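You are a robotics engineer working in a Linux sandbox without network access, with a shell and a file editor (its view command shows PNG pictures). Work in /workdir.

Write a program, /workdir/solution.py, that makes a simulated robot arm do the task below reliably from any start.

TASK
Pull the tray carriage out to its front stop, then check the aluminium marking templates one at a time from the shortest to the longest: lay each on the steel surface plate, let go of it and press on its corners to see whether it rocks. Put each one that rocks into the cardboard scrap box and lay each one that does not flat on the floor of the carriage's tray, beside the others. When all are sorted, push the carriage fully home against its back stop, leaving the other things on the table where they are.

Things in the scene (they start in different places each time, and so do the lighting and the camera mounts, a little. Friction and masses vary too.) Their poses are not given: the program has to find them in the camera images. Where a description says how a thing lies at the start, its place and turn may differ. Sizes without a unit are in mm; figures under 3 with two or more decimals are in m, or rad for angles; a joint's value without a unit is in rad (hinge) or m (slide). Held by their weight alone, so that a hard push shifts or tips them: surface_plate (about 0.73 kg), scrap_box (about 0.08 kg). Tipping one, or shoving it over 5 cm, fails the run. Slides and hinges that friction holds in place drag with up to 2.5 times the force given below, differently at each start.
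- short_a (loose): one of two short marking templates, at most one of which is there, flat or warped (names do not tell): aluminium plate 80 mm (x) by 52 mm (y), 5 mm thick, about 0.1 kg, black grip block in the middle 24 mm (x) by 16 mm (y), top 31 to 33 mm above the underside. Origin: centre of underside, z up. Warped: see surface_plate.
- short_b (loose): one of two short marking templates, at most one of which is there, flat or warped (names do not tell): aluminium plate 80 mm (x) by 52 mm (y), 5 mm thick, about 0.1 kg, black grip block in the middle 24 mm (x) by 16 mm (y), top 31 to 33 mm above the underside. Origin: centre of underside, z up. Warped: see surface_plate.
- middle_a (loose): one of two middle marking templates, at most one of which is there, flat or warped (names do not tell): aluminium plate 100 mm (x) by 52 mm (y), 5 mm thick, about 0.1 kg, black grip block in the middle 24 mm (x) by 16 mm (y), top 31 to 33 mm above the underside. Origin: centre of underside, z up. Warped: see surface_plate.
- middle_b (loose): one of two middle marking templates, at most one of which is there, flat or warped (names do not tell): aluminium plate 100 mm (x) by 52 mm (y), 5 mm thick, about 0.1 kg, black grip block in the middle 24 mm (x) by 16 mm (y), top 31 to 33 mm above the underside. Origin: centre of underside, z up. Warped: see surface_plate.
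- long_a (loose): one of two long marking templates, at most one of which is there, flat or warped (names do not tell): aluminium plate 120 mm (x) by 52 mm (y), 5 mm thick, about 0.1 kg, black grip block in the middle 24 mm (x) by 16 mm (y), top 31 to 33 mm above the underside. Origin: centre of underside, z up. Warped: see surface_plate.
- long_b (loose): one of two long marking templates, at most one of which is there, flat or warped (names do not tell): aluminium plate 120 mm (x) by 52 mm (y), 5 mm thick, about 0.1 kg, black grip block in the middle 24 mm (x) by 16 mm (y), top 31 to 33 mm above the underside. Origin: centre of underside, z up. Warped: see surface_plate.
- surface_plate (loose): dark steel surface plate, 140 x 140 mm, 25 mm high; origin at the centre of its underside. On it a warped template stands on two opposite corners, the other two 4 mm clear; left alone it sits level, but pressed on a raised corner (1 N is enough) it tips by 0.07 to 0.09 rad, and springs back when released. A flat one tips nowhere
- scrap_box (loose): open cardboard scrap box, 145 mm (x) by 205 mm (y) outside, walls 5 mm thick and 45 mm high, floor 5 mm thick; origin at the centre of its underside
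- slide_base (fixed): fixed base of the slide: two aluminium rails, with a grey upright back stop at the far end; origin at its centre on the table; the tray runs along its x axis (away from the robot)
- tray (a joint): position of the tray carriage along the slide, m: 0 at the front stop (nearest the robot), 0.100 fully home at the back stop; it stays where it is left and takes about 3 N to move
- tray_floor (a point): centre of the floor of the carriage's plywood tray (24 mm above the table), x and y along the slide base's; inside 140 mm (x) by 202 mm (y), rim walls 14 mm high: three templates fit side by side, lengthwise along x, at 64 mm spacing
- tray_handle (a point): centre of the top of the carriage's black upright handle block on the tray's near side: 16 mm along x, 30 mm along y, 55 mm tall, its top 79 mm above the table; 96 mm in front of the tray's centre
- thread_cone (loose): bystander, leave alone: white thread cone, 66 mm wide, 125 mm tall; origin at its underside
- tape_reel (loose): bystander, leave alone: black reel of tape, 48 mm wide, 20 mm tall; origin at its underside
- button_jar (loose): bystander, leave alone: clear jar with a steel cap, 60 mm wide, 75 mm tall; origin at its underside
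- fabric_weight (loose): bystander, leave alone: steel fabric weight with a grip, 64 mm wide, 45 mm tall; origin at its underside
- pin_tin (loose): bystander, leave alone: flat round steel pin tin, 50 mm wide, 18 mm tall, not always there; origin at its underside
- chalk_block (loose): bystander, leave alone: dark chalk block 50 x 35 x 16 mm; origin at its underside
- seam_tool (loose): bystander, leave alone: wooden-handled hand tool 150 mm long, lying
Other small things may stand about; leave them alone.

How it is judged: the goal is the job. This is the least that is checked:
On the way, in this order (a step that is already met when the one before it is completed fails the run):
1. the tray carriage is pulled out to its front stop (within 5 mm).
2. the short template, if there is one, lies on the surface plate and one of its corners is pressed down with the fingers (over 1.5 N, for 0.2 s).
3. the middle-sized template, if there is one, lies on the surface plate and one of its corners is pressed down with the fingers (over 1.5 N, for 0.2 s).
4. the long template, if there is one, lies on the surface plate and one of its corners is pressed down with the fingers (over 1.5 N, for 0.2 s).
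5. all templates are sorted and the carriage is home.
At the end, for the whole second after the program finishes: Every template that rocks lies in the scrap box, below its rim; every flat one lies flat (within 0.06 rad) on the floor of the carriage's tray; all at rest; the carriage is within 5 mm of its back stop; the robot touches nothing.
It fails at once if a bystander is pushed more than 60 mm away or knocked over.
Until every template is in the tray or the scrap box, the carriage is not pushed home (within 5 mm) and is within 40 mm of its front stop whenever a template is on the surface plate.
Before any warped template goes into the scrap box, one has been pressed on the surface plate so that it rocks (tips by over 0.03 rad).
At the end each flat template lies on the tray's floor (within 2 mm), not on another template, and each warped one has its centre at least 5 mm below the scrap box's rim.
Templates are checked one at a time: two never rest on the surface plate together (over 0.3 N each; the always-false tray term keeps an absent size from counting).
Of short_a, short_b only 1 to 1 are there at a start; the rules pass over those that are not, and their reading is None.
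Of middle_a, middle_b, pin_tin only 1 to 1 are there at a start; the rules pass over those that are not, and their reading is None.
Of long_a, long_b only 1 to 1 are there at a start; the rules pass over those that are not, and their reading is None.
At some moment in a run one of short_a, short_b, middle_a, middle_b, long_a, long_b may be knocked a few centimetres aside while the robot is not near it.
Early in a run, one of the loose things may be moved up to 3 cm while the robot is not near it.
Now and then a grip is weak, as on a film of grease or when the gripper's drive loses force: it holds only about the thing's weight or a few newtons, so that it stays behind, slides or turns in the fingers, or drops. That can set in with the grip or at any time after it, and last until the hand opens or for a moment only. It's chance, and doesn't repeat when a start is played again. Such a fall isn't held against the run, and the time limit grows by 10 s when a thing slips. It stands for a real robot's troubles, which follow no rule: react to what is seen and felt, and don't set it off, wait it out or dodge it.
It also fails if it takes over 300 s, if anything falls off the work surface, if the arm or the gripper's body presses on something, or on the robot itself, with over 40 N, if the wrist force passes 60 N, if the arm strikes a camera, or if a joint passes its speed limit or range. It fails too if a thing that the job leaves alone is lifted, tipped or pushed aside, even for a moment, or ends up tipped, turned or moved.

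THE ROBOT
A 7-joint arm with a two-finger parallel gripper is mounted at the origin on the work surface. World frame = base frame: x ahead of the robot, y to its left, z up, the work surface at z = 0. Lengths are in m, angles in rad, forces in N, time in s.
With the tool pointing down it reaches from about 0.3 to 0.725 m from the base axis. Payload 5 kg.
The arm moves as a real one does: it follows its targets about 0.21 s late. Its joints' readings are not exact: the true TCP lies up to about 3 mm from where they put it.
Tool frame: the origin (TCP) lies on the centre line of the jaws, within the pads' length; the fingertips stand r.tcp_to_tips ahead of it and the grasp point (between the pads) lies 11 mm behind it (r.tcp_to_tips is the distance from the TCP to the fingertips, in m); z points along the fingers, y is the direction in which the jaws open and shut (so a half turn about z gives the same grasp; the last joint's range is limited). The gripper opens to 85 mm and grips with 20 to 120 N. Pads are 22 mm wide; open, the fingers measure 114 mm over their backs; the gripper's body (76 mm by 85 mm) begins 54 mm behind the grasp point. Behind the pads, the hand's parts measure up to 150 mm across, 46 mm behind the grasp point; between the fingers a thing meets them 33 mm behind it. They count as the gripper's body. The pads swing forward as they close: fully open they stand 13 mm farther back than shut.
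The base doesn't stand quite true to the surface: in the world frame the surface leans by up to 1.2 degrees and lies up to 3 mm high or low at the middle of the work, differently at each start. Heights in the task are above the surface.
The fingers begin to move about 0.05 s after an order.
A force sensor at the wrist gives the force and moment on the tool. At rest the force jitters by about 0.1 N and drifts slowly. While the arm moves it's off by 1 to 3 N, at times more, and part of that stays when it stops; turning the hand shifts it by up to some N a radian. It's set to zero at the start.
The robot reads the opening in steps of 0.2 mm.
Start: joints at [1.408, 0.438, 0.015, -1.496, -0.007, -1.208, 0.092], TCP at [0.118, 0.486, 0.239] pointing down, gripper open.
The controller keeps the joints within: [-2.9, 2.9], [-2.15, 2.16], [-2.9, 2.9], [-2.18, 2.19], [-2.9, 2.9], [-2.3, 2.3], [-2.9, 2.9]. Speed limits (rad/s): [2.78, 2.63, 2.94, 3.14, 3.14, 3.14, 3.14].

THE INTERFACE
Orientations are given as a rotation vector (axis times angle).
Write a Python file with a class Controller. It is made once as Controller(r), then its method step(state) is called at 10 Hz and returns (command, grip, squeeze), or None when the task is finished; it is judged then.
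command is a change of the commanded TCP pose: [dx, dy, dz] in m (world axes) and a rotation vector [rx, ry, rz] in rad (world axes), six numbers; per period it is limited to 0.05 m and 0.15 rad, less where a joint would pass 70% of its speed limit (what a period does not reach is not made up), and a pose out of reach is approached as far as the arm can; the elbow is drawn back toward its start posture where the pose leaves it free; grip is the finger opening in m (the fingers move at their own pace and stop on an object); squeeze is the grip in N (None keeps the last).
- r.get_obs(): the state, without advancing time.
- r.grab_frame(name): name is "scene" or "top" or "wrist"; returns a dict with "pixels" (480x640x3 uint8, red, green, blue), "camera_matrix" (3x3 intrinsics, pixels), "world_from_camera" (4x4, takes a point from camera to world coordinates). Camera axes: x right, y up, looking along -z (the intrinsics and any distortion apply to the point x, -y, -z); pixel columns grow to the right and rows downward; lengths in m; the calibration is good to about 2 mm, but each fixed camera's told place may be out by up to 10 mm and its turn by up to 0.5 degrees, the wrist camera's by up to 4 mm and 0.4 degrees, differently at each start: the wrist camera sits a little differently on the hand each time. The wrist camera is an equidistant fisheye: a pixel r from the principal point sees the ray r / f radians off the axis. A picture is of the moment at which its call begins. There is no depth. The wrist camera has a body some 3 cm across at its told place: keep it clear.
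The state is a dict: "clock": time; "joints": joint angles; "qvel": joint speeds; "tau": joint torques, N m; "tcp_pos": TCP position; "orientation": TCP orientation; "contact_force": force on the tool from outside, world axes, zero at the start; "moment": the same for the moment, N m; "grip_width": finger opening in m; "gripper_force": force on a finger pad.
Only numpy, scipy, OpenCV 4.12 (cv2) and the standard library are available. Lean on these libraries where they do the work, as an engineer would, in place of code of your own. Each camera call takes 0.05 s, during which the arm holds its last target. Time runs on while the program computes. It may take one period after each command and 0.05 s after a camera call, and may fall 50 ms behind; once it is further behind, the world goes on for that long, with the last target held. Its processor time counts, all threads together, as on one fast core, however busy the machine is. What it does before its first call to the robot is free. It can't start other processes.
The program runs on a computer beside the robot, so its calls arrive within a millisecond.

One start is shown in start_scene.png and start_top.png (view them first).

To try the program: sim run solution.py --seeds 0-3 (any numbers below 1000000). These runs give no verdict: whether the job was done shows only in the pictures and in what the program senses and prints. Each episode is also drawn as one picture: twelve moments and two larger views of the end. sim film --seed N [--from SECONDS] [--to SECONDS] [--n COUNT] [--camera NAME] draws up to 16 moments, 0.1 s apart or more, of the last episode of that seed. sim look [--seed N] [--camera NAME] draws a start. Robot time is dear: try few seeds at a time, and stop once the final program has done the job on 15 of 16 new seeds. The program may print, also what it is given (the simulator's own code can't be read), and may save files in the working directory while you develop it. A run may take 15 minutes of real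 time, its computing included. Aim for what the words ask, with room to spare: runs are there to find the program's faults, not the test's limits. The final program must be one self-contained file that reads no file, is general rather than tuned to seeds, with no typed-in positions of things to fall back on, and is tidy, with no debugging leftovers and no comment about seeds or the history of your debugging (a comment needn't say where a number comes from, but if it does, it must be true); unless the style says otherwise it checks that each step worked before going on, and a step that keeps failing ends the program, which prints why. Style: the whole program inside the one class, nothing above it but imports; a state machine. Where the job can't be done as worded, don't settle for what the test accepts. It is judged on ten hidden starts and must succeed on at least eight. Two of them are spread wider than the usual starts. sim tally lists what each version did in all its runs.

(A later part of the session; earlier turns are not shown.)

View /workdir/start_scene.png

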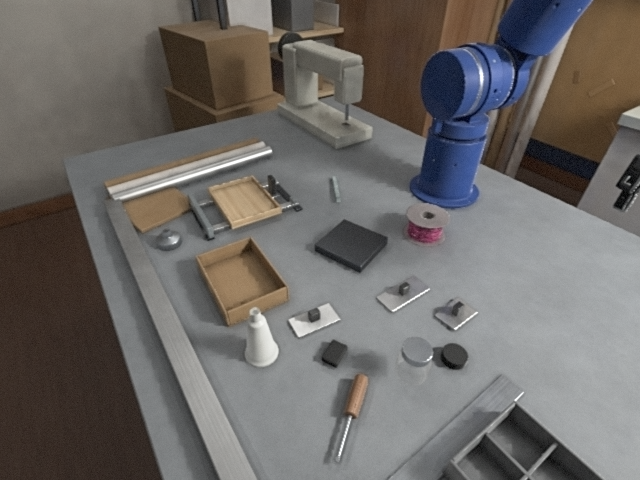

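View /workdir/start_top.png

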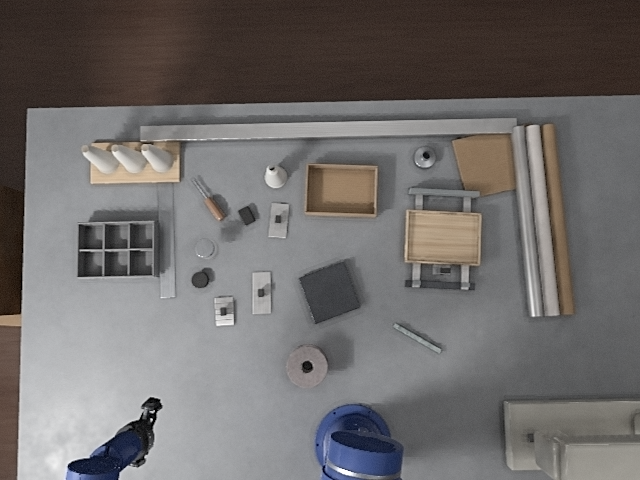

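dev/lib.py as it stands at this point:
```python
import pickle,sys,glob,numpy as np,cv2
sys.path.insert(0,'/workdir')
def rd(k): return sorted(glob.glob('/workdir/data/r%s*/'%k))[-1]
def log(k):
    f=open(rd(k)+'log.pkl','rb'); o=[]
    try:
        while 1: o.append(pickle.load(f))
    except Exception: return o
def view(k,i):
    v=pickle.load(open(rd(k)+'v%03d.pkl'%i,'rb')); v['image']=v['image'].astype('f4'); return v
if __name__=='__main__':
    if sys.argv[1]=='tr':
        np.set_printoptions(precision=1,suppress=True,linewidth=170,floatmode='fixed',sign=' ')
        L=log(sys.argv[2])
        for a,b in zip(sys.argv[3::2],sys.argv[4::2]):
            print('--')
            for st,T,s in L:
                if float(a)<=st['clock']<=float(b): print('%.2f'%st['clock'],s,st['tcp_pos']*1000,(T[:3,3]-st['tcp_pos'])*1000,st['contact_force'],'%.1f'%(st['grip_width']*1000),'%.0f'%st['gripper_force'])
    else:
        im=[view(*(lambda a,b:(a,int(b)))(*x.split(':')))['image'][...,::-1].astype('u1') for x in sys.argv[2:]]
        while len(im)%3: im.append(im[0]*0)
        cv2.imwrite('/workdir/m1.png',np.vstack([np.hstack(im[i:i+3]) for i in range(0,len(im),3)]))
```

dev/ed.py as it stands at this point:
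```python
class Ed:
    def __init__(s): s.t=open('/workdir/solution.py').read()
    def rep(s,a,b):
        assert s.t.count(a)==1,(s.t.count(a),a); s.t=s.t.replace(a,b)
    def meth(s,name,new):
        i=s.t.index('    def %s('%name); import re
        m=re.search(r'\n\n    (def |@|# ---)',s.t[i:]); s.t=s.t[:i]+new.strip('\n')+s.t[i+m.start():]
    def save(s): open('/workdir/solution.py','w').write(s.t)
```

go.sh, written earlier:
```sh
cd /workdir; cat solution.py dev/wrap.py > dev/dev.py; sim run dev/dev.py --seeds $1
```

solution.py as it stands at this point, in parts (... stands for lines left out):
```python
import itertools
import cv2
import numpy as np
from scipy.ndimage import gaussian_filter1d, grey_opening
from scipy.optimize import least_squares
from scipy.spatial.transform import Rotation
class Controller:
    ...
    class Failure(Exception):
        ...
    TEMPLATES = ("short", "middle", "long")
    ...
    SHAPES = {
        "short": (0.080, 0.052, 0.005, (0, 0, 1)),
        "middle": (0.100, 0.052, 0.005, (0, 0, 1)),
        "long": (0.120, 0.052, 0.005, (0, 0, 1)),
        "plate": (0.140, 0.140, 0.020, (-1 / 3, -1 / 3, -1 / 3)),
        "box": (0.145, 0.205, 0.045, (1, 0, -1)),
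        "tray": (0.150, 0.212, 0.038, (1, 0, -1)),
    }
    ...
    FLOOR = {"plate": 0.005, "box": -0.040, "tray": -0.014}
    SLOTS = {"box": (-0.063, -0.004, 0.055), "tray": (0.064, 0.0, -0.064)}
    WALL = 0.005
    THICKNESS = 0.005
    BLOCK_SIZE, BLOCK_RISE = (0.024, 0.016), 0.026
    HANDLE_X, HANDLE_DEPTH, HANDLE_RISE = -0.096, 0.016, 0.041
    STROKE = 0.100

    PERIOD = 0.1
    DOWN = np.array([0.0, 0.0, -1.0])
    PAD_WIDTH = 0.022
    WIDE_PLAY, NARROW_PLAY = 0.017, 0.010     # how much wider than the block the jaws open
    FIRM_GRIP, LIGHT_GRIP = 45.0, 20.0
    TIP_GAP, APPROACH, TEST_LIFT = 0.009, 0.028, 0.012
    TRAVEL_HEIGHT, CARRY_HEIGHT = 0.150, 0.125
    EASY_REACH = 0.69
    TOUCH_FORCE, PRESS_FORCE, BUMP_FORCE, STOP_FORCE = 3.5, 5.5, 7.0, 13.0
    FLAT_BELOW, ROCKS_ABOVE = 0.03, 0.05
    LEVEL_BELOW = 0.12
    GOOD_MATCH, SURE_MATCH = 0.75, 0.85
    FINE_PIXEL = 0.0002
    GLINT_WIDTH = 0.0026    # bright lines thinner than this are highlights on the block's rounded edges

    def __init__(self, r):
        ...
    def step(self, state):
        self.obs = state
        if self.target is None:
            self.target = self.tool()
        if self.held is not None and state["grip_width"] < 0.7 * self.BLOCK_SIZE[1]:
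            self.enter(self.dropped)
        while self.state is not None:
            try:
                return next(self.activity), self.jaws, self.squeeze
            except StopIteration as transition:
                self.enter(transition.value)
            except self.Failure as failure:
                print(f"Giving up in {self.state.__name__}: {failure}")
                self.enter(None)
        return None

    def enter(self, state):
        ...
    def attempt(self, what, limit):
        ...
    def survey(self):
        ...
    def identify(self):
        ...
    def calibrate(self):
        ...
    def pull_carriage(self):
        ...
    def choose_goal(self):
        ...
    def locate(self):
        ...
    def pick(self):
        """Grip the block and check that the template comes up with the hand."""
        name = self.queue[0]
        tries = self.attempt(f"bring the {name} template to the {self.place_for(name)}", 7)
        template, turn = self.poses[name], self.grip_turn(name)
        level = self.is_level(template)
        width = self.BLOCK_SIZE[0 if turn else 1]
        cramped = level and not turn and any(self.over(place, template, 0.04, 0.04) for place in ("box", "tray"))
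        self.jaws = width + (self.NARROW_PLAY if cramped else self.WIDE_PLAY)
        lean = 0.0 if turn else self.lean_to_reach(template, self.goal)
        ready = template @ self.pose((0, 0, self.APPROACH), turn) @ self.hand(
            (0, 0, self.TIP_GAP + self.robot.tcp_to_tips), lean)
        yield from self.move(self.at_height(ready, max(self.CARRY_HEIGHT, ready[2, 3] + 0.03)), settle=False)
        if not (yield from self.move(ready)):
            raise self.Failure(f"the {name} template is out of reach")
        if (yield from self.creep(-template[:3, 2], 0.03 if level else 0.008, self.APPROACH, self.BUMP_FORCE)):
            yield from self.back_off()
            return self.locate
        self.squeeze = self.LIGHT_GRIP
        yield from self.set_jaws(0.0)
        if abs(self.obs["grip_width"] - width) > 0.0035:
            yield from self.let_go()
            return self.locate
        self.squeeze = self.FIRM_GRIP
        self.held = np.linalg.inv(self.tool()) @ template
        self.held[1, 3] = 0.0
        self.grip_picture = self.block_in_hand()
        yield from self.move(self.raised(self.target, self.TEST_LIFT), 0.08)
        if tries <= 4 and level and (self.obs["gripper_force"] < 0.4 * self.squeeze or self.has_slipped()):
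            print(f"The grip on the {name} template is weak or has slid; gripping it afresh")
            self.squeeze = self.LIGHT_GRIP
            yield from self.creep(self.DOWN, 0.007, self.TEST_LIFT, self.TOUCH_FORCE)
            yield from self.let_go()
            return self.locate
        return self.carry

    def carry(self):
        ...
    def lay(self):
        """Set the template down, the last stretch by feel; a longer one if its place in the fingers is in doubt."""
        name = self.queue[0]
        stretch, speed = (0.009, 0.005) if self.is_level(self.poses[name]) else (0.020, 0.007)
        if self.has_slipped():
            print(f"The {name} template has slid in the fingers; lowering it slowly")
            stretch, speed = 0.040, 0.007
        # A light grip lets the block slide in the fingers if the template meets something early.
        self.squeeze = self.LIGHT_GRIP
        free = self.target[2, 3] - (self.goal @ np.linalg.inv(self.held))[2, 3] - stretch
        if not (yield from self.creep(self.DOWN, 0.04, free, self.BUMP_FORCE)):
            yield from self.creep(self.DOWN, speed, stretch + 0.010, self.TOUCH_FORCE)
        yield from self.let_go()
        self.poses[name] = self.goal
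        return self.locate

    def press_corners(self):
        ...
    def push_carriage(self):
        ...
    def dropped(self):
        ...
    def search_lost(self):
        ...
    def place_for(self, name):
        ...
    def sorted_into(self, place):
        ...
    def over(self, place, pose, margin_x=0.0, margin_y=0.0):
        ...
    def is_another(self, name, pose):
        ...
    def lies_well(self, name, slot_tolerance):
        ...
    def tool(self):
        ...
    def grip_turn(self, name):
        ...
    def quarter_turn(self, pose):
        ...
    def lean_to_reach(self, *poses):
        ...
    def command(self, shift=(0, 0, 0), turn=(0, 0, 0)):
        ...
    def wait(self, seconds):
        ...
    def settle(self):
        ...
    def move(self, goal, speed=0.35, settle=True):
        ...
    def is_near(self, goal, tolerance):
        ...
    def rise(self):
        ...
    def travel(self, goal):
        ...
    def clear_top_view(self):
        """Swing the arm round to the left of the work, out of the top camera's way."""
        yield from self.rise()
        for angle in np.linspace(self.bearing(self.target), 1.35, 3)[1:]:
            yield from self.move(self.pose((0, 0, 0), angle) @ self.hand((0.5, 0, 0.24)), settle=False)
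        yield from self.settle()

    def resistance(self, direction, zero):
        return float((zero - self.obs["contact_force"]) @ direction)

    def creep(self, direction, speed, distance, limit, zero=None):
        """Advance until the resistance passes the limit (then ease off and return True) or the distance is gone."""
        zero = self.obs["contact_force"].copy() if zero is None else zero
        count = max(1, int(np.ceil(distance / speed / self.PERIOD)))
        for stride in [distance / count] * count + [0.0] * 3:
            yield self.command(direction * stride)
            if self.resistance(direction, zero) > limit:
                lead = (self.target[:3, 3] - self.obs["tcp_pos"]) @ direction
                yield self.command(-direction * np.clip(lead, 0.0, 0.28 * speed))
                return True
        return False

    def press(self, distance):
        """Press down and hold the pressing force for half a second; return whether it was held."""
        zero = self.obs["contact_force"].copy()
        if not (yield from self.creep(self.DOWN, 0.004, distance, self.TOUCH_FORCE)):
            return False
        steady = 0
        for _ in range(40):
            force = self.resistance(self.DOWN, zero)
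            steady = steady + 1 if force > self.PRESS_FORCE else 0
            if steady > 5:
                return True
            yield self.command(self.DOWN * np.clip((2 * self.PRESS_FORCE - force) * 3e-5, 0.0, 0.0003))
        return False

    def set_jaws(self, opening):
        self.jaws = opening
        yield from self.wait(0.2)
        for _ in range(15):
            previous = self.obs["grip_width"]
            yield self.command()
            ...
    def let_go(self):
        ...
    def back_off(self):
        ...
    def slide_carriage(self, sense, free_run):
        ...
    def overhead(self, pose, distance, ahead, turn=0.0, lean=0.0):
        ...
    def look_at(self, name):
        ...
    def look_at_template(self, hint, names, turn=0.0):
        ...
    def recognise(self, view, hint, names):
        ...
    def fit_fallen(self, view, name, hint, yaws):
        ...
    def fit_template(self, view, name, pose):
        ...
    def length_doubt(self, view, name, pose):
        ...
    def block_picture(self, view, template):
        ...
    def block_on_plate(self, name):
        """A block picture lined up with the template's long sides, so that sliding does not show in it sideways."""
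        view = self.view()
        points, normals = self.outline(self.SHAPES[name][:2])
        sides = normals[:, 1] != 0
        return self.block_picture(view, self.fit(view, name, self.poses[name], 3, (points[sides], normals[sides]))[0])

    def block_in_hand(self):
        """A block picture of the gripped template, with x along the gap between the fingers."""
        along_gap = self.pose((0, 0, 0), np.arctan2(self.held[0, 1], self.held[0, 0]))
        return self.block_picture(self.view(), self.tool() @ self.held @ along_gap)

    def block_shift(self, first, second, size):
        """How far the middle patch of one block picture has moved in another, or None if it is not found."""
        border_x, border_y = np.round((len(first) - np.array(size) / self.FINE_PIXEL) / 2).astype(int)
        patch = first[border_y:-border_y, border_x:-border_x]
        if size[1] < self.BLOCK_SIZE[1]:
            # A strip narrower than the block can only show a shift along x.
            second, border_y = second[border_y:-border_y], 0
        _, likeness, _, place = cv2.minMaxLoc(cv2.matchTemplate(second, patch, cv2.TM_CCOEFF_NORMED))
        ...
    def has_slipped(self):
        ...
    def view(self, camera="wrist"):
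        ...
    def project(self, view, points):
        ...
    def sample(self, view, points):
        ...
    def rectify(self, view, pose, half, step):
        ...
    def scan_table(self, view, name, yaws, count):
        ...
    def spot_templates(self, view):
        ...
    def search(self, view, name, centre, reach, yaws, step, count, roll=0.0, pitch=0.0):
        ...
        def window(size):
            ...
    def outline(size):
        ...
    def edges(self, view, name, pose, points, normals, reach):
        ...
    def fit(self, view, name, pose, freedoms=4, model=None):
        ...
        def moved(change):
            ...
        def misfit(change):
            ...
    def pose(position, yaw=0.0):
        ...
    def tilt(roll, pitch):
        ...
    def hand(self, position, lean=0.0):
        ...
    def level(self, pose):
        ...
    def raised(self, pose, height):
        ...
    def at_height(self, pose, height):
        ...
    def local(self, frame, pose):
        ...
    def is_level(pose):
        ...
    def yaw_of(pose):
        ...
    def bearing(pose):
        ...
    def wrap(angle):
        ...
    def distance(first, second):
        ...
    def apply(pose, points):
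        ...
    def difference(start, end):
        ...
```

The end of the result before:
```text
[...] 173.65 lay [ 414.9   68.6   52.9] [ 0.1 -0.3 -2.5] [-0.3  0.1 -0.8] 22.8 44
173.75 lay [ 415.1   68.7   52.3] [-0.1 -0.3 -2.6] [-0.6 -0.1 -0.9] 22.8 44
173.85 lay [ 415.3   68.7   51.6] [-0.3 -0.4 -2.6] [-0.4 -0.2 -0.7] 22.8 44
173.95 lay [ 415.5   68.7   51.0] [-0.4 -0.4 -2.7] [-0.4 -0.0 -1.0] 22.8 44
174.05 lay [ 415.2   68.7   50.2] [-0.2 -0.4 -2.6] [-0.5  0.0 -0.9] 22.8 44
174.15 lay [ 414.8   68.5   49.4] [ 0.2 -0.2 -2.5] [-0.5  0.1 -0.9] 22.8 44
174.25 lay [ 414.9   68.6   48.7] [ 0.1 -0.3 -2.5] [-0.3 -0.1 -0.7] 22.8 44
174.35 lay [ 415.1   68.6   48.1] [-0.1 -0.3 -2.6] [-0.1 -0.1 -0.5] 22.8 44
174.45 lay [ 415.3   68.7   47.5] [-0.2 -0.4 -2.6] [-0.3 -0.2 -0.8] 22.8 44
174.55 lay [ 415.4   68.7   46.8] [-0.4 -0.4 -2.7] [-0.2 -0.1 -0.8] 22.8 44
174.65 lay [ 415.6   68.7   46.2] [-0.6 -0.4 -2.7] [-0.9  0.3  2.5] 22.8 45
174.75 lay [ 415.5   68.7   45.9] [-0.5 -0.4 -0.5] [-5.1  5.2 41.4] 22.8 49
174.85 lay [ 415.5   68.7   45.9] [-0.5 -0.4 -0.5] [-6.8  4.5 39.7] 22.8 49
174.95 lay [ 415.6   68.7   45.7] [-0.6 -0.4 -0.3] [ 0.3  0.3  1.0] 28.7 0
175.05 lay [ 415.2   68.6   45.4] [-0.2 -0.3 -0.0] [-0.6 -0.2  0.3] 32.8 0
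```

```bash
cd /workdir; cat > dev/t_h.py <<'E'
import sys; sys.path.insert(0,'dev')
from lib import *
from solution import *
c=Controller(None); out=[]
for k in sys.argv[1:]:
    V=[view(k,int(f[-7:-4])) for f in sorted(glob.glob(rd(k)+'v*.pkl'))]; ref=None; print(k,end=' ')
    for v in V:
        if v['held'] is None: ref=None; continue
        a=np.arctan2(v['held'][0,1],v['held'][0,0]); cross=abs(a)>1
        p=c.block_picture(v,v['tool']@v['held']@c.pose((0,0,0),a)@c.pose((.010*cross,0,0)))
        if ref is None: ref=p; v0=v
        else:
            s=c.block_shift(ref,p,(.034,.008)); print('%s%s'%('x' if cross else '','None' if s is None else '%.1f'%(s[0]*1000)),end=' ')
            if v['state']=='lay' and (s is None or abs(s[0])>.0007 or (cross and len(out)<1)): out.append(np.vstack([w['image'][130:430,200:420,::-1] for w in (v0,v)]))
    print()
cv2.imwrite('m1.png',cv2.resize(np.hstack(out).astype('u1'),None,fx=1.7,fy=1.7))
E
python3 dev/t_h.py 21926_7710 21926_3c49 21926_5496 21926_1f49 20825.146 20825.141 20825.058 21584_6d6d
```

View /workdir/m1.png

```text
21926_7710 x0.0 x0.0 0.0 0.2 x0.0 x0.2 0.0 0.2 x0.0 x0.0 0.0 0.2 
21926_3c49 x0.0 x0.0 0.0 0.2 x0.0 x0.0 0.0 0.2 x0.0 x0.0 0.0 0.2 
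21926_5496 x0.0 x0.0 0.0 0.2 x0.0 x0.2 0.0 1.8 x0.0 x0.0 0.0 0.2 
21926_1f49 x0.0 x0.0 0.2 0.8 x0.0 x0.0 0.0 2.2 x0.0 x0.2 0.2 0.4 
20825.146 0.0 0.0 0.0 0.2 0.0 -0.2 0.0 0.2 0.0 6.8 0.0 0.0 0.0 0.2 
20825.141 1.8 0.0 0.0 0.0 -0.2 0.0 0.2 0.0 0.0 0.0 0.0 0.0 0.0 
20825.058 0.0 -0.2 0.0 0.2 0.0 -0.4 0.0 0.2 
21584_6d6d 0.0 -0.2 0.0 0.0 0.0 0.0 2.0 0.0 0.2 0.0 0.2 0.0 0.0
```

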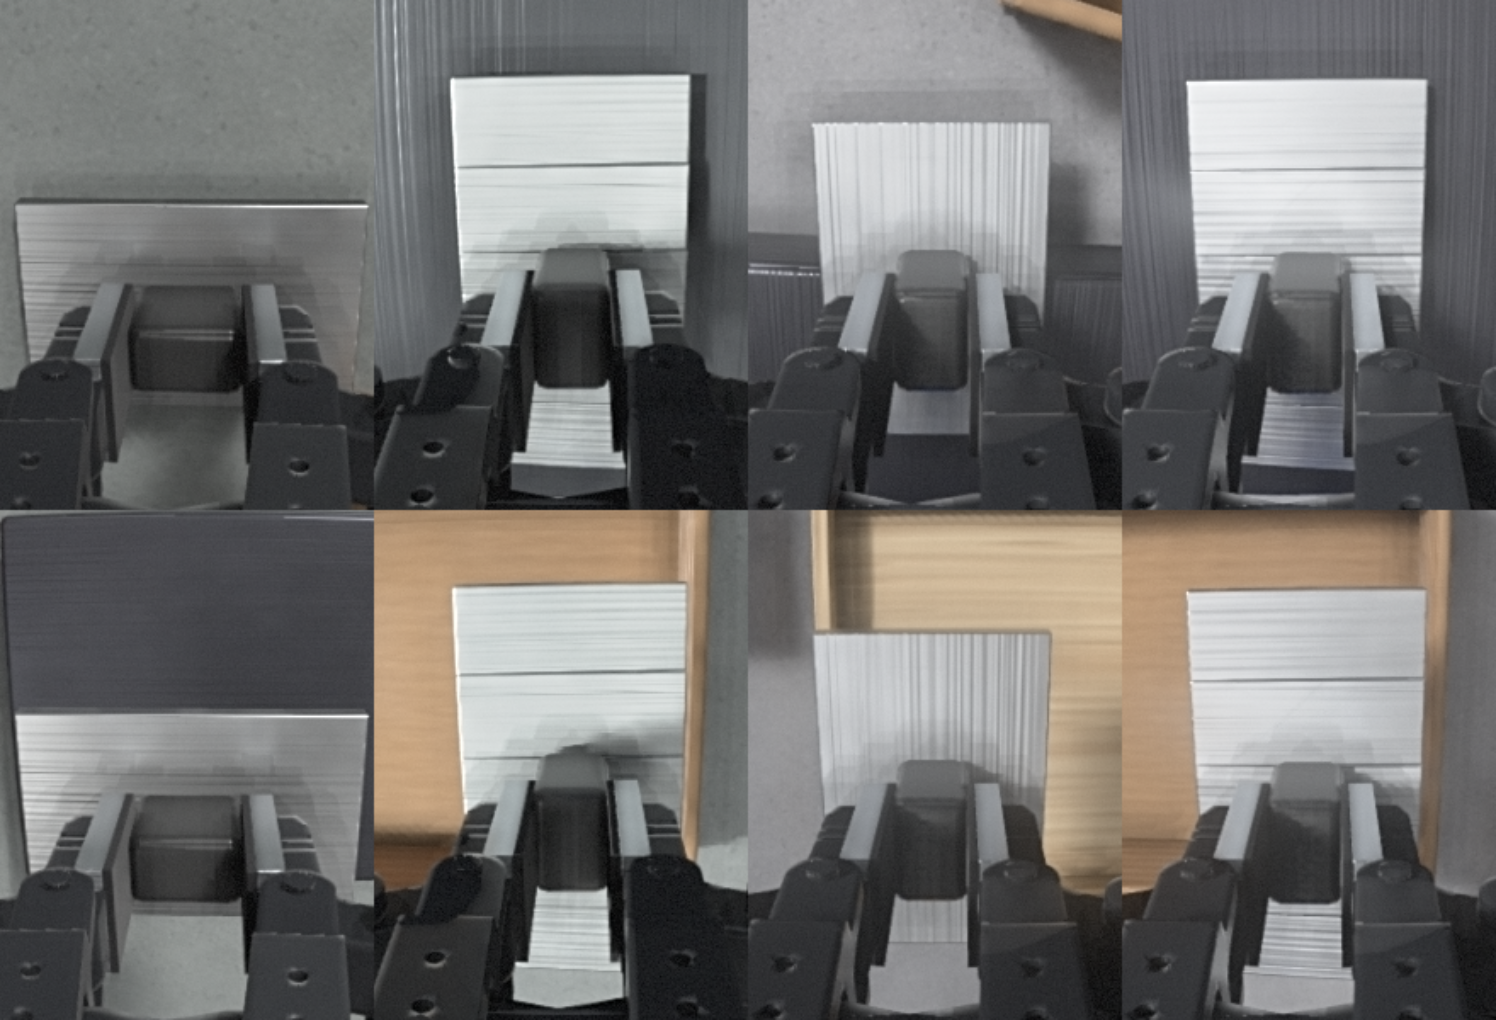

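```bash
cd /workdir; python3 - <<'E'
import sys,re; sys.path.insert(0,'dev')
from ed import Ed
e=Ed()
e.rep("    FIRM_GRIP, LIGHT_GRIP = 45.0, 20.0\n","    SQUEEZE = 25.0\n")
e.rep("        # A light grip lets the block slide in the fingers if the template meets something early.\n","")
e.t=re.sub(r" *self\.squeeze = self\.\w+_GRIP\n","",e.t)
e.rep("self.jaws, self.squeeze","self.jaws, self.SQUEEZE")
e.rep('''(self.obs["gripper_force"] < 0.4 * self.squeeze or self.has_slipped())''','''(self.obs["gripper_force"] < 0.6 * self.SQUEEZE or self.slip() > 0)''')
e.rep("self.creep(self.DOWN, 0.007, self.TEST_LIFT","self.creep(self.DOWN, 0.006, self.TEST_LIFT")
e.meth('has_slipped','''
    def slip(self):
        """About how far, at most, the gripped template may have sunk in the fingers; 0 if it has not moved."""
        shift = self.block_shift(self.grip_picture, self.block_in_hand(), (0.034, 0.008))
        if shift is None:
            return 0.025
        return min(3 * abs(shift[0]), 0.025) if abs(shift[0]) > 0.0011 else 0.0
''')
e.meth('block_in_hand','''
    def block_in_hand(self):
        """A block picture of the gripped template, with x along the gap between the fingers."""
        turn = np.arctan2(self.held[0, 1], self.held[0, 0])
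        # With the template crosswise the table shows just behind the block, so the picture is taken farther ahead.
        frame = self.pose((0, 0, 0), turn) @ self.pose((0.010 * abs(np.sin(turn)), 0, 0))
        return self.block_picture(self.view(), self.tool() @ self.held @ frame)
''')
e.rep('''        stretch, speed = (0.009, 0.005) if self.is_level(self.poses[name]) else (0.020, 0.007)
        if self.has_slipped():
            print(f"The {name} template has slid in the fingers; lowering it slowly")
            stretch, speed = 0.040, 0.007
''','''        slip = self.slip()
        if slip > 0:
            print(f"The {name} template seems to have slid in the fingers; lowering it with more care")
        stretch = slip + (0.009 if self.is_level(self.poses[name]) else 0.018)
''')
e.rep("self.creep(self.DOWN, speed, stretch + 0.010","self.creep(self.DOWN, 0.005, stretch + 0.010")
e.rep('''                lead = (self.target[:3, 3] - self.obs["tcp_pos"]) @ direction
                yield self.command(-direction * np.clip(lead, 0.0, 0.28 * speed))
''','''                yield self.lead(direction, 0.0)
''')
e.rep('''    def resistance(''','''    def lead(self, direction, distance):
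        """Put the target so far ahead of the hand; in contact, the force keeps growing while it leads."""
        return self.command(direction * (distance - (self.target[:3, 3] - self.obs["tcp_pos"]) @ direction))

    def resistance(''')
e.meth('press','''
    def press(self, distance):
        """Press down and hold the pressing force for half a second; return whether it was held."""
        zero = self.obs["contact_force"].copy()
        if not (yield from self.creep(self.DOWN, 0.004, distance, self.TOUCH_FORCE)):
            return False
        steady = 0
        for _ in range(40):
            force = self.resistance(self.DOWN, zero)
            steady = steady + 1 if force > self.PRESS_FORCE / 2 else 0
            if steady > 5 and force < 2.5 * self.PRESS_FORCE:
                return True
            yield self.lead(self.DOWN, np.clip((self.PRESS_FORCE - force) * 7e-5, -0.0012, 0.001))
        return False
''')
e.rep("3.5, 5.5, 7.0, 13.0","3.5, 11.0, 7.0, 13.0")
e.rep("FLAT_BELOW, ROCKS_ABOVE = 0.03, 0.05","FLAT_BELOW, ROCKS_ABOVE = 0.035, 0.055")
e.save()
E
bash dev/go.sh 104,105,107,108 2>&1 | grep -v "lies in"
```

```text
seed 104: stopped at 60.92 s: the force at the wrist passed 60 N (60.92 s, 1.2 s of it while the program computed)
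  peaks (forces smoothed over 0.04 s; joint_speed as a share of its limit): {'wrist_N': 60.09, 'joint_speed': 0.4}
  printed:
    /workdir/data/r22227_8736
    Templates: short, middle, long
seed 105: stopped at 61.69 s: the force at the wrist passed 60 N (61.69 s, 1.49 s of it while the program computed)
  peaks (forces smoothed over 0.04 s; joint_speed as a share of its limit): {'wrist_N': 60.03, 'joint_speed': 0.42}
  printed:
    /workdir/data/r22227_f325
    Templates: short, middle, long
seed 107: ran (214.61 s, 1.56 s of it while the program computed)
  peaks (forces smoothed over 0.04 s; joint_speed as a share of its limit): {'wrist_N': 30.1, 'joint_speed': 0.41}
  printed:
    /workdir/data/r22227_b69a
    Templates: short, middle, long
    The short template tips by 0.015 rad: it is flat
    The middle template tips by 0.095 rad: it rocks
    The long template tips by 0.007 rad: it is flat
    All templates are sorted and the carriage is home
    t=213.3 mount [-0.0001  0.0003  0.0001] {} {'pull_carriage': 22, 'pick': 16, 'lay': 31, 'press_corners': 25, 'push_carriage': 21}
seed 108: stopped at 67.18 s: the force at the wrist passed 60 N (67.18 s, 1.23 s of it while the program computed)
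  peaks (forces smoothed over 0.04 s; joint_speed as a share of its limit): {'wrist_N': 60.05, 'joint_speed': 0.39}
  printed:
    /workdir/data/r22227_7881
    Templates: short, middle, long
    The grip on the short template is weak or has slid; gripping it afresh
seed 104 drawn, picture: /workdir/pics/film_26_104.png
seed 105 drawn, picture: /workdir/pics/film_26_105.png
seed 107 drawn, picture: /workdir/pics/film_26_107.png
seed 108 drawn, picture: /workdir/pics/film_26_108.png
4 run
```

```bash
cd /workdir; python3 dev/lib.py tr 22227_8736 58.3 62;  python3 dev/lib.py tr 22227_f325 59.8 62; python3 dev/lib.py tr 22227_7881 65.3 68; grep creep data/r22227_b69a/ev.txt | grep "v 0.004"
```

```text
--
58.35 press_corners [ 417.3   19.1   40.8] [-0.6 -0.4 -2.3] [-0.1 -0.4 -0.1] 0.0 0
58.45 press_corners [ 417.4   19.1   40.5] [-0.7 -0.4 -2.4] [-0.1 -0.2 -0.1] 0.0 0
58.55 press_corners [ 417.4   19.1   40.2] [-0.7 -0.5 -2.5] [-0.1 -0.2 -0.1] 0.0 0
58.65 press_corners [ 417.5   19.2   40.0] [-0.8 -0.5 -2.7] [-0.2 -0.2 -0.0] 0.0 0
58.75 press_corners [ 417.6   19.2   39.7] [-0.9 -0.5 -2.8] [-0.2 -0.2 -0.1] 0.0 0
58.85 press_corners [ 417.7   19.2   39.4] [-1.0 -0.6 -3.0] [-0.1 -0.3 -0.0] 0.0 0
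58.95 press_corners [ 417.8   19.2   39.2] [-1.1 -0.6 -3.1] [-0.1 -0.1 -0.1] 0.0 0
59.05 press_corners [ 417.8   19.2   38.7] [-1.1 -0.6 -3.0] [ 0.1  0.2 -0.1] 0.0 0
59.15 press_corners [ 417.3   19.1   37.6] [-0.6 -0.4 -2.4] [-0.1 -0.0 -0.1] 0.0 0
59.25 press_corners [ 417.0   19.0   36.8] [-0.3 -0.3  0.0] [-0.1  0.5  6.1] -0.0 3
59.35 press_corners [ 417.1   19.0   36.5] [-0.3 -0.3  0.3] [-2.0  1.7 15.3] -0.0 8
59.45 press_corners [ 417.1   18.9   36.5] [-0.3 -0.3  0.5] [-2.4  2.6 17.9] -0.0 9
59.55 press_corners [ 417.1   18.9   36.4] [-0.4 -0.2  0.6] [-2.2  2.5 19.7] -0.0 10
59.65 press_corners [ 417.0   18.8   36.3] [-0.3 -0.2  0.8] [-2.4  3.2 22.2] -0.0 12
59.75 press_corners [ 417.0   18.8   36.3] [-0.3 -0.2  1.0] [-2.6  3.5 25.4] -0.0 13
59.85 press_corners [ 417.1   18.8   36.2] [-0.3 -0.1  1.2] [-2.8  4.2 28.5] -0.0 15
59.95 press_corners [ 417.1   18.8   36.1] [-0.4 -0.2  1.2] [-3.0  4.7 31.4] -0.0 16
60.05 press_corners [ 417.0   18.8   36.0] [-0.3 -0.1  1.2] [-3.1  5.3 34.4] -0.0 18
60.15 press_corners [ 417.0   18.8   35.9] [-0.3 -0.1  1.2] [-3.2  5.8 37.4] -0.0 19
60.25 press_corners [ 417.0   18.8   35.9] [-0.3 -0.1  1.2] [-3.3  6.2 40.5] -0.0 21
60.35 press_corners [ 417.0   18.8   35.8] [-0.3 -0.1  1.2] [-3.2  6.7 43.7] -0.0 22
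60.45 press_corners [ 417.0   18.8   35.7] [-0.3 -0.1  1.2] [-3.1  7.0 46.9] -0.0 24
60.55 press_corners [ 417.0   18.8   35.6] [-0.2 -0.1  1.2] [-3.1  7.4 50.0] -0.0 25
60.65 press_corners [ 416.9   18.8   35.6] [-0.2 -0.1  1.2] [-3.0  7.8 53.1] -0.0 27
60.75 press_corners [ 416.9   18.8   35.5] [-0.2 -0.1  1.2] [-3.0  8.3 56.0] -0.0 28
60.85 press_corners [ 416.9   18.8   35.4] [-0.2 -0.1  1.2] [-2.8  8.4 58.4] -0.0 30
--
59.84 press_corners [ 419.9   84.7   42.1] [-0.9 -0.6 -3.0] [ 0.7 -0.5  0.1] 0.0 0
59.94 press_corners [ 420.0   84.8   41.9] [-1.1 -0.7 -3.1] [ 0.5 -0.7 -0.0] 0.0 0
60.04 press_corners [ 420.0   84.7   41.5] [-1.0 -0.7 -3.1] [ 0.5 -0.6  0.0] 0.0 0
60.14 press_corners [ 419.7   84.6   40.5] [-0.7 -0.5  0.0] [  0.4   0.1  11.8] -0.0 6
60.24 press_corners [ 419.7   84.5   40.1] [-0.7 -0.4  1.2] [-2.1  2.3 27.3] -0.0 14
60.34 press_corners [ 419.8   84.4   40.0] [-0.8 -0.4  1.2] [-2.9  1.9 28.5] -0.0 14
60.44 press_corners [ 419.9   84.3   40.0] [-0.9 -0.2  1.2] [-2.7  1.9 28.1] -0.0 14
60.54 press_corners [ 420.0   84.2   40.0] [-1.1 -0.1  1.2] [-2.9  1.6 29.3] -0.0 15
60.64 press_corners [ 420.1   84.2   40.0] [-1.1 -0.1  1.2] [-3.8  1.6 30.0] -0.0 16
60.74 press_corners [ 420.2   84.1   39.9] [-1.2 -0.1  1.2] [-4.4  1.5 32.0] -0.0 17
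60.84 press_corners [ 420.3   84.1   39.9] [-1.3 -0.1  1.2] [-4.8  1.6 34.1] -0.0 18
60.94 press_corners [ 420.3   84.1   39.8] [-1.3 -0.0  1.2] [-2.8  2.8 37.3] -0.0 20
61.04 press_corners [ 420.2   84.1   39.7] [-1.2 -0.0  1.2] [-2.2  3.1 40.7] -0.0 22
61.14 press_corners [ 420.2   84.1   39.6] [-1.3 -0.0  1.2] [-3.8  3.1 43.4] -0.0 23
61.24 press_corners [ 420.3   84.1   39.6] [-1.3 -0.0  1.2] [-4.8  3.4 46.4] -0.0 24
61.34 press_corners [ 420.1   84.1   39.5] [-1.2 -0.0  1.2] [-2.1  4.6 50.2] -0.0 26
61.44 press_corners [ 420.2   84.1   39.4] [-1.2 -0.0  1.2] [-3.7  4.4 52.8] -0.0 27
61.54 press_corners [ 420.2   84.1   39.4] [-1.3 -0.0  1.2] [-5.3  4.4 55.2] -0.0 29
61.64 press_corners [ 420.1   84.1   39.3] [-1.1  0.0  1.2] [-2.2  6.0 59.2] -0.0 30
--
65.33 press_corners [ 446.2   12.4   38.3] [-0.7 -0.5 -2.6] [-0.0 -0.6 -0.1] 0.0 0
65.43 press_corners [ 446.3   12.4   38.0] [-0.8 -0.4 -2.8] [ 0.2 -0.4 -0.1] 0.0 0
65.53 press_corners [ 446.4   12.5   37.8] [-0.9 -0.5 -2.9] [ 0.2 -0.6  0.1] 0.0 0
65.63 press_corners [ 446.5   12.5   37.5] [-1.0 -0.5 -3.1] [ 0.2 -0.6  0.1] 0.0 0
65.73 press_corners [ 446.6   12.5   37.3] [-1.1 -0.5 -3.2] [-0.1 -0.7  0.5] 0.0 0
65.83 press_corners [ 446.5   12.4   36.7] [-1.0 -0.4  0.0] [-0.6 -0.8  9.3] -0.0 5
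65.93 press_corners [ 446.5   12.2   36.2] [-1.0 -0.2  1.1] [-2.0  1.9 26.7] -0.0 13
66.03 press_corners [ 446.5   12.2   36.2] [-1.1 -0.2  1.2] [-3.9  2.6 28.5] -0.0 14
66.13 press_corners [ 446.6   12.1   36.2] [-1.1 -0.2  1.2] [-5.7  3.0 30.1] -0.0 15
66.23 press_corners [ 446.7   12.1   36.1] [-1.2 -0.1  1.2] [-5.5  2.8 31.1] -0.0 16
66.33 press_corners [ 446.8   12.0   36.1] [-1.3 -0.0  1.2] [-6.6  3.2 33.4] -0.0 17
66.43 press_corners [ 446.9   12.0   36.0] [-1.4 -0.0  1.2] [-6.3  2.6 35.3] -0.0 18
66.53 press_corners [ 446.9   12.0   36.0] [-1.5  0.0  1.2] [-6.8  3.3 38.6] -0.0 19
66.63 press_corners [ 446.8   11.9   35.9] [-1.4  0.1  1.2] [-4.5  3.9 43.2] -0.0 22
66.73 press_corners [ 446.9   11.9   35.8] [-1.4  0.1  1.2] [-6.4  4.1 45.9] -0.0 23
66.83 press_corners [ 446.9   11.9   35.8] [-1.5  0.1  1.2] [-8.0  4.4 48.9] -0.0 25
66.93 press_corners [ 446.8   11.8   35.7] [-1.4  0.2  1.2] [-4.7  5.2 53.8] -0.0 27
67.03 press_corners [ 446.9   11.9   35.6] [-1.4  0.1  1.2] [-6.4  5.2 56.2] -0.0 28
67.13 press_corners [ 446.9   11.9   35.6] [-1.4  0.1  1.2] [-7.9  5.4 59.0] -0.0 30
  57.1   creep True v 0.004 went 10.5 of 22.0 [0.3638 0.1145 0.0371]
  62.5   creep True v 0.004 went 10.3 of 22.0 [0.373  0.0663 0.0373]
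 115.8   creep True v 0.004 went 11.6 of 22.0 [0.3551 0.1126 0.037 ]
 121.4   creep True v 0.004 went 11.2 of 22.0 [0.3641 0.0644 0.0374]
 169.2   creep True v 0.004 went 9.9 of 22.0 [0.3443 0.1101 0.0372]
 174.4   creep True v 0.004 went 9.6 of 22.0 [0.3534 0.0622 0.0375]
```

```bash
cd /workdir; python3 - <<'E'
import sys; sys.path.insert(0,'dev')
from lib import *
from scipy.spatial.transform import Rotation as R
np.set_printoptions(precision=1,suppress=True,linewidth=190,floatmode='fixed',sign=' ')
for k,a,b in (('22227_8736',55,61),('22227_f325',59,62),('21926_3c49',125.8,128.2)):
    L=[l for l in log(k) if a<l[0]['clock']<b]; q0=L[-1][0]['joints']; print(q0*100)
    for st,T,s in L[::2]: print('%.1f'%st['clock'],(st['joints']-q0)*1000,st['tau'],'%.0f'%st['contact_force'][2],(T[:3,3]-st['tcp_pos'])*1000,(R.from_matrix(T[:3,:3])*R.from_rotvec(st['orientation']).inv()).as_rotvec()*1000)
E
```

```text
[  24.6   64.7  -13.4 -193.3   14.7  -57.3    0.2]
55.1 [  87.2   20.9 -126.8   51.9  126.9  -57.7 -110.4] [ -19.6 -104.2    7.5   -0.6   -5.2    5.0    0.9] 0 [ 1.3 -0.3  1.5] [ 0.9 -3.7  0.7]
55.3 [  80.1   12.1 -116.6   47.8  114.8  -54.7 -100.5] [-19.1 -90.9   8.9  -0.8  -5.1   5.0   0.9] -0 [-0.1 -0.3 -0.4] [-0.0  0.9  0.7]
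55.5 [  73.7    7.8 -106.9   43.9  104.1  -52.3  -91.5] [-19.2 -95.6   8.5  -0.7  -5.1   5.1   0.9] 0 [-0.1 -0.3 -0.5] [-0.1  1.2  0.4]
55.7 [ 67.9   4.4 -98.2  40.4  94.5 -50.2 -83.2] [-19.1 -95.5   8.7  -0.7  -5.1   5.1   0.9] -0 [-0.1 -0.3 -0.5] [-0.0  1.1  0.2]
56.0 [ 61.5   0.4 -88.7  36.7  84.4 -47.9 -74.4] [-18.5 -93.2   8.1  -0.6  -5.1   5.1   0.9] 0 [-0.2 -0.4 -1.3] [-0.2  1.3  0.1]
56.1 [ 57.3  -1.1 -82.6  34.0  77.9 -45.3 -68.6] [-19.7 -94.7   9.5  -0.8  -5.1   5.1   0.9] 0 [-0.2 -0.2 -1.7] [ 0.1  1.4  0.3]
56.4 [ 52.4  -2.1 -75.2  30.9  71.3 -41.9 -62.9] [-19.1 -94.7   8.8  -0.7  -5.1   5.1   0.8] -0 [-0.1 -0.4 -1.7] [-0.0  1.2  0.1]
56.5 [ 47.7  -3.0 -68.6  28.0  65.2 -38.6 -57.6] [-19.1 -94.5   9.1  -0.8  -5.1   5.1   0.9] 0 [-0.1 -0.3 -1.7] [-0.0  1.3  0.2]
56.8 [ 43.5  -3.6 -62.5  25.3  59.5 -35.3 -52.5] [-19.1 -94.5   9.0  -0.8  -5.1   5.1   0.9] 0 [-0.1 -0.3 -1.7] [-0.0  1.3  0.2]
57.0 [ 39.6  -4.0 -56.8  22.8  54.3 -32.1 -47.9] [-19.0 -94.5   9.1  -0.8  -5.1   5.1   0.9] 0 [-0.2 -0.3 -1.7] [-0.0  1.3  0.1]
57.1 [ 35.8  -4.3 -51.4  20.4  49.5 -29.0 -43.7] [-19.0 -94.5   9.1  -0.8  -5.1   5.1   0.9] -0 [-0.2 -0.3 -1.7] [-0.0  1.3  0.1]
57.4 [ 32.4  -4.4 -46.5  18.1  45.1 -26.0 -39.8] [-19.0 -94.5   9.1  -0.9  -5.0   5.1   0.9] -0 [-0.1 -0.3 -1.7] [-0.0  1.3  0.2]
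57.5 [ 29.2  -4.4 -41.9  16.0  41.0 -23.0 -36.2] [-19.0 -93.7   9.2  -0.9  -5.0   5.1   0.9] -0 [-0.2 -0.3 -1.8] [-0.0  1.4  0.1]
57.8 [ 26.2  -4.4 -37.6  14.0  37.3 -20.2 -32.9] [-19.0 -91.2   9.2  -0.9  -5.0   5.0   0.8] 0 [-0.2 -0.3 -1.8] [-0.1  1.5  0.1]
58.0 [ 23.3  -4.4 -33.6  12.2  33.8 -17.4 -29.8] [-19.0 -86.6   9.2  -1.0  -5.0   5.1   0.9] -0 [-0.3 -0.3 -1.9] [-0.1  1.8  0.1]
58.1 [ 20.7  -4.4 -29.9  10.4  30.6 -14.6 -26.9] [-19.0 -79.2   9.3  -1.0  -5.0   5.1   0.9] -0 [-0.4 -0.4 -2.1] [-0.3  2.2  0.1]
58.4 [ 18.3  -4.4 -26.4   8.7  27.6 -11.9 -24.3] [-18.9 -68.5   9.3  -1.0  -5.0   5.1   0.9] -0 [-0.6 -0.4 -2.3] [-0.4  2.7  0.1]
58.5 [ 15.9  -4.4 -23.0   7.2  24.8  -9.3 -21.8] [-18.9 -54.0   9.3  -1.0  -5.0   5.1   0.8] -0 [-0.7 -0.5 -2.5] [-0.5  3.2  0.2]
58.8 [ 13.7  -4.4 -19.9   5.7  22.2  -6.7 -19.5] [-18.9 -35.3   9.3  -1.1  -5.0   5.1   0.8] -0 [-0.9 -0.5 -2.8] [-0.7  3.9  0.2]
59.0 [ 11.6  -4.4 -17.0   4.3  19.8  -4.1 -17.4] [-18.9 -12.0   9.4  -1.1  -5.0   5.1   0.9] -0 [-1.1 -0.6 -3.1] [-0.9  4.6  0.1]
59.1 [  9.7  -1.7 -14.2   2.9  17.6  -1.6 -15.4] [-18.9 -19.1   9.4  -1.1  -5.0   5.1   0.8] -0 [-0.6 -0.4 -2.4] [-0.4  2.8  0.1]
59.4 [  7.9   0.2 -11.9   2.2  15.4   0.0 -13.5] [-19.1 -20.4   9.8  -2.9  -4.9   5.6   0.9] 15 [-0.3 -0.3  0.3] [ 0.0  1.4  0.1]
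59.5 [  7.0   0.2 -10.4   1.9  12.8   0.0 -11.2] [-20.3 -38.8  10.3  -3.4  -4.9   4.2   0.9] 20 [-0.4 -0.2  0.6] [ 0.5  1.0 -0.0]
59.8 [ 5.9  0.1 -8.7  1.6 10.5  0.0 -9.1] [-20.6 -48.4  10.3  -4.3  -5.0   3.7   0.9] 25 [-0.3 -0.2  1.0] [ 0.9  0.5 -0.1]
60.0 [ 4.8  0.1 -7.0  1.4  8.3  0.0 -7.2] [-21.1 -56.9  10.4  -5.3  -5.0   3.4   0.9] 31 [-0.4 -0.2  1.2] [ 1.1  0.0 -0.3]
60.1 [ 3.8  0.1 -5.5  1.1  6.2  0.0 -5.3] [-21.6 -62.5  10.6  -6.3  -5.0   3.5   0.9] 37 [-0.3 -0.1  1.2] [ 1.3 -0.5 -0.3]
60.4 [ 2.6  0.1 -3.8  0.7  4.3  0.0 -3.7] [-21.9 -65.0  10.8  -7.5  -4.9   4.0   0.9] 44 [-0.3 -0.1  1.2] [ 1.4 -1.0 -0.4]
60.5 [ 1.6  0.0 -2.2  0.5  2.5 -0.0 -2.1] [-22.3 -66.8  11.1  -8.6  -4.8   4.7   0.9] 50 [-0.2 -0.1  1.2] [ 1.5 -1.5 -0.6]
60.8 [ 0.5  0.0 -0.7  0.2  0.8  0.0 -0.7] [-22.6 -68.4  11.4  -9.7  -4.7   5.3   0.9] 56 [-0.2 -0.1  1.2] [ 1.6 -2.0 -0.7]
[  38.4   64.7  -11.7 -190.7   12.2  -59.5    8.4]
59.0 [ 19.7  -3.1 -27.9   9.4  29.5 -14.3 -25.5] [-18.4 -85.0   9.6  -0.6  -5.0   5.1   0.9] -0 [-0.3 -0.4 -2.0] [-0.4  1.8  0.1]
59.2 [ 17.2  -3.1 -24.4   7.7  26.4 -11.7 -22.8] [-18.4 -76.3   9.6  -0.6  -5.0   5.1   0.9] -0 [-0.4 -0.4 -2.2] [-0.5  2.2  0.1]
59.4 [ 14.9  -3.0 -21.1   6.1  23.6  -9.1 -20.3] [-18.4 -63.9   9.7  -0.6  -5.0   5.1   0.9] -0 [-0.6 -0.5 -2.4] [-0.8  2.8  0.1]
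59.6 [ 12.7  -3.1 -18.0   4.6  20.9  -6.5 -18.0] [-18.4 -47.3   9.7  -0.6  -5.0   5.1   0.9] 0 [-0.7 -0.6 -2.7] [-1.0  3.3  0.1]
59.8 [ 10.7  -3.1 -15.1   3.2  18.5  -4.0 -15.8] [-18.3 -26.2   9.7  -0.6  -5.0   5.1   0.9] 0 [-0.9 -0.6 -3.0] [-1.3  4.0  0.1]
60.0 [  8.8  -2.5 -12.4   1.8  16.3  -1.5 -13.9] [-18.4 -12.2   9.8  -0.8  -5.0   5.0   0.8] 0 [-1.0 -0.7 -3.1] [-1.4  4.3  0.1]
60.2 [  7.2   0.2 -10.2   1.4  14.0  -0.0 -12.0] [-19.3 -18.8  10.6  -3.0  -4.8   5.4   0.9] 27 [-0.7 -0.4  1.2] [-0.4  2.5 -0.1]
60.4 [ 6.5  0.2 -9.1  1.3 11.3 -0.0 -9.6] [-20.1 -49.5  11.4  -3.1  -4.8   2.3   0.9] 28 [-0.9 -0.2  1.2] [ 0.4  2.5 -0.1]
60.6 [ 5.4  0.1 -7.7  1.3  9.0 -0.1 -7.6] [-19.9 -60.3  11.5  -4.6  -4.7   1.1   0.9] 30 [-1.1 -0.1  1.2] [ 0.9  2.4 -0.2]
60.8 [ 4.2  0.2 -6.1  1.4  6.9 -0.1 -5.7] [-19.8 -64.9  11.9  -6.8  -4.6   1.2   0.9] 34 [-1.3 -0.1  1.2] [ 1.2  2.3 -0.1]
61.0 [ 3.0  0.1 -4.4  0.9  4.8 -0.0 -4.2] [-20.3 -67.8  11.9  -7.3  -4.4   1.7   0.9] 41 [-1.2 -0.0  1.2] [ 1.4  1.8 -0.3]
61.2 [ 2.0  0.1 -2.9  0.8  3.2 -0.1 -2.7] [-20.5 -69.6  12.4  -8.5  -4.5   2.3   0.9] 46 [-1.3 -0.0  1.2] [ 1.5  1.4 -0.3]
61.4 [ 1.0  0.0 -1.3  0.4  1.5 -0.0 -1.3] [-20.9 -71.2  12.6  -9.8  -4.3   2.9   0.9] 53 [-1.2 -0.0  1.2] [ 1.7  1.0 -0.6]
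61.6 [ 0.0  0.0  0.0  0.0  0.0  0.0  0.0] [-21.3 -72.7  12.7  -9.8  -4.2   3.5   0.9] 59 [-1.1  0.0  1.2] [ 1.9  0.5 -0.6]
[  12.4   60.4  -12.7 -196.7   13.5  -57.9  -10.6]
125.8 [ 5.3 17.5 -6.9  3.2 10.8 15.7 -9.8] [-18.8 -16.4   9.7  -1.3  -5.0   5.1   0.8] 0 [-0.1 -0.3 -1.7] [-0.0  1.3  0.1]
126.0 [ 4.4 18.9 -5.7  2.5 10.4 18.0 -9.4] [-18.8 -16.4   9.7  -1.3  -5.0   5.1   0.8] 0 [-0.1 -0.3 -1.7] [-0.0  1.3  0.2]
126.2 [ 3.5 20.4 -4.6  1.8  9.9 20.2 -9.0] [-18.8 -16.5   9.7  -1.3  -5.0   5.1   0.9] -0 [-0.2 -0.3 -1.7] [-0.0  1.3  0.1]
126.4 [ 2.7 21.8 -3.4  1.1  9.5 22.4 -8.6] [-18.8 -16.6   9.7  -1.3  -5.0   5.1   0.8] 0 [-0.1 -0.3 -1.7] [-0.0  1.3  0.2]
126.6 [ 1.9 23.3 -2.4  0.5  9.1 24.7 -8.3] [-18.8 -16.6   9.7  -1.4  -5.0   5.1   0.8] 0 [-0.2 -0.3 -1.7] [ 0.0  1.3  0.1]
126.8 [ 1.2 24.5 -1.5  0.1  8.7 26.4 -8.0] [-19.1 -13.5  10.3  -2.5  -4.8   5.7   0.9] 13 [-0.2 -0.3 -0.4] [ 0.0  1.2  0.1]
127.0 [ 0.7 24.8 -1.1  0.1  8.1 26.7 -7.5] [-19.1 -20.0  10.7  -2.9  -4.8   5.5   0.9] 18 [-0.3 -0.2 -0.2] [ 0.2  1.3  0.2]
127.2 [ 0.6 24.7 -0.8  0.1  7.2 26.7 -6.8] [-19.5 -25.0  10.9  -3.2  -4.7   4.8   0.9] 18 [-0.3 -0.1 -0.2] [ 0.4  1.2  0.1]
127.4 [ 0.2 24.7 -0.3  0.1  6.6 26.7 -6.2] [-19.4 -27.0  11.0  -3.8  -4.8   4.7   0.9] 20 [-0.4 -0.1  1.6] [ 0.5  1.2  0.1]
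127.7 [-0.0 24.7 -0.0  0.1  5.6 26.7 -5.3] [-16.0 -61.2   9.0  -1.9  -4.9   1.4   0.9] 19 [-0.4  0.1  9.6] [ 0.8  1.1  0.2]
127.9 [-0.0 21.2  0.0  0.0  3.0 20.3 -2.7] [  -3.3 -114.5   -0.1    7.4   -5.0   -5.3    0.9] -1 [  0.7   0.2  10.0] [ 1.1 -2.0  0.6]
128.1 [-0.0  4.5  0.0  0.0  0.6  3.3 -0.6] [ 11.0 -79.3 -11.4  19.9  -5.0  -4.9   0.8] 1 [ 1.8 -0.5  3.2] [-1.3 -2.5  0.7]
```

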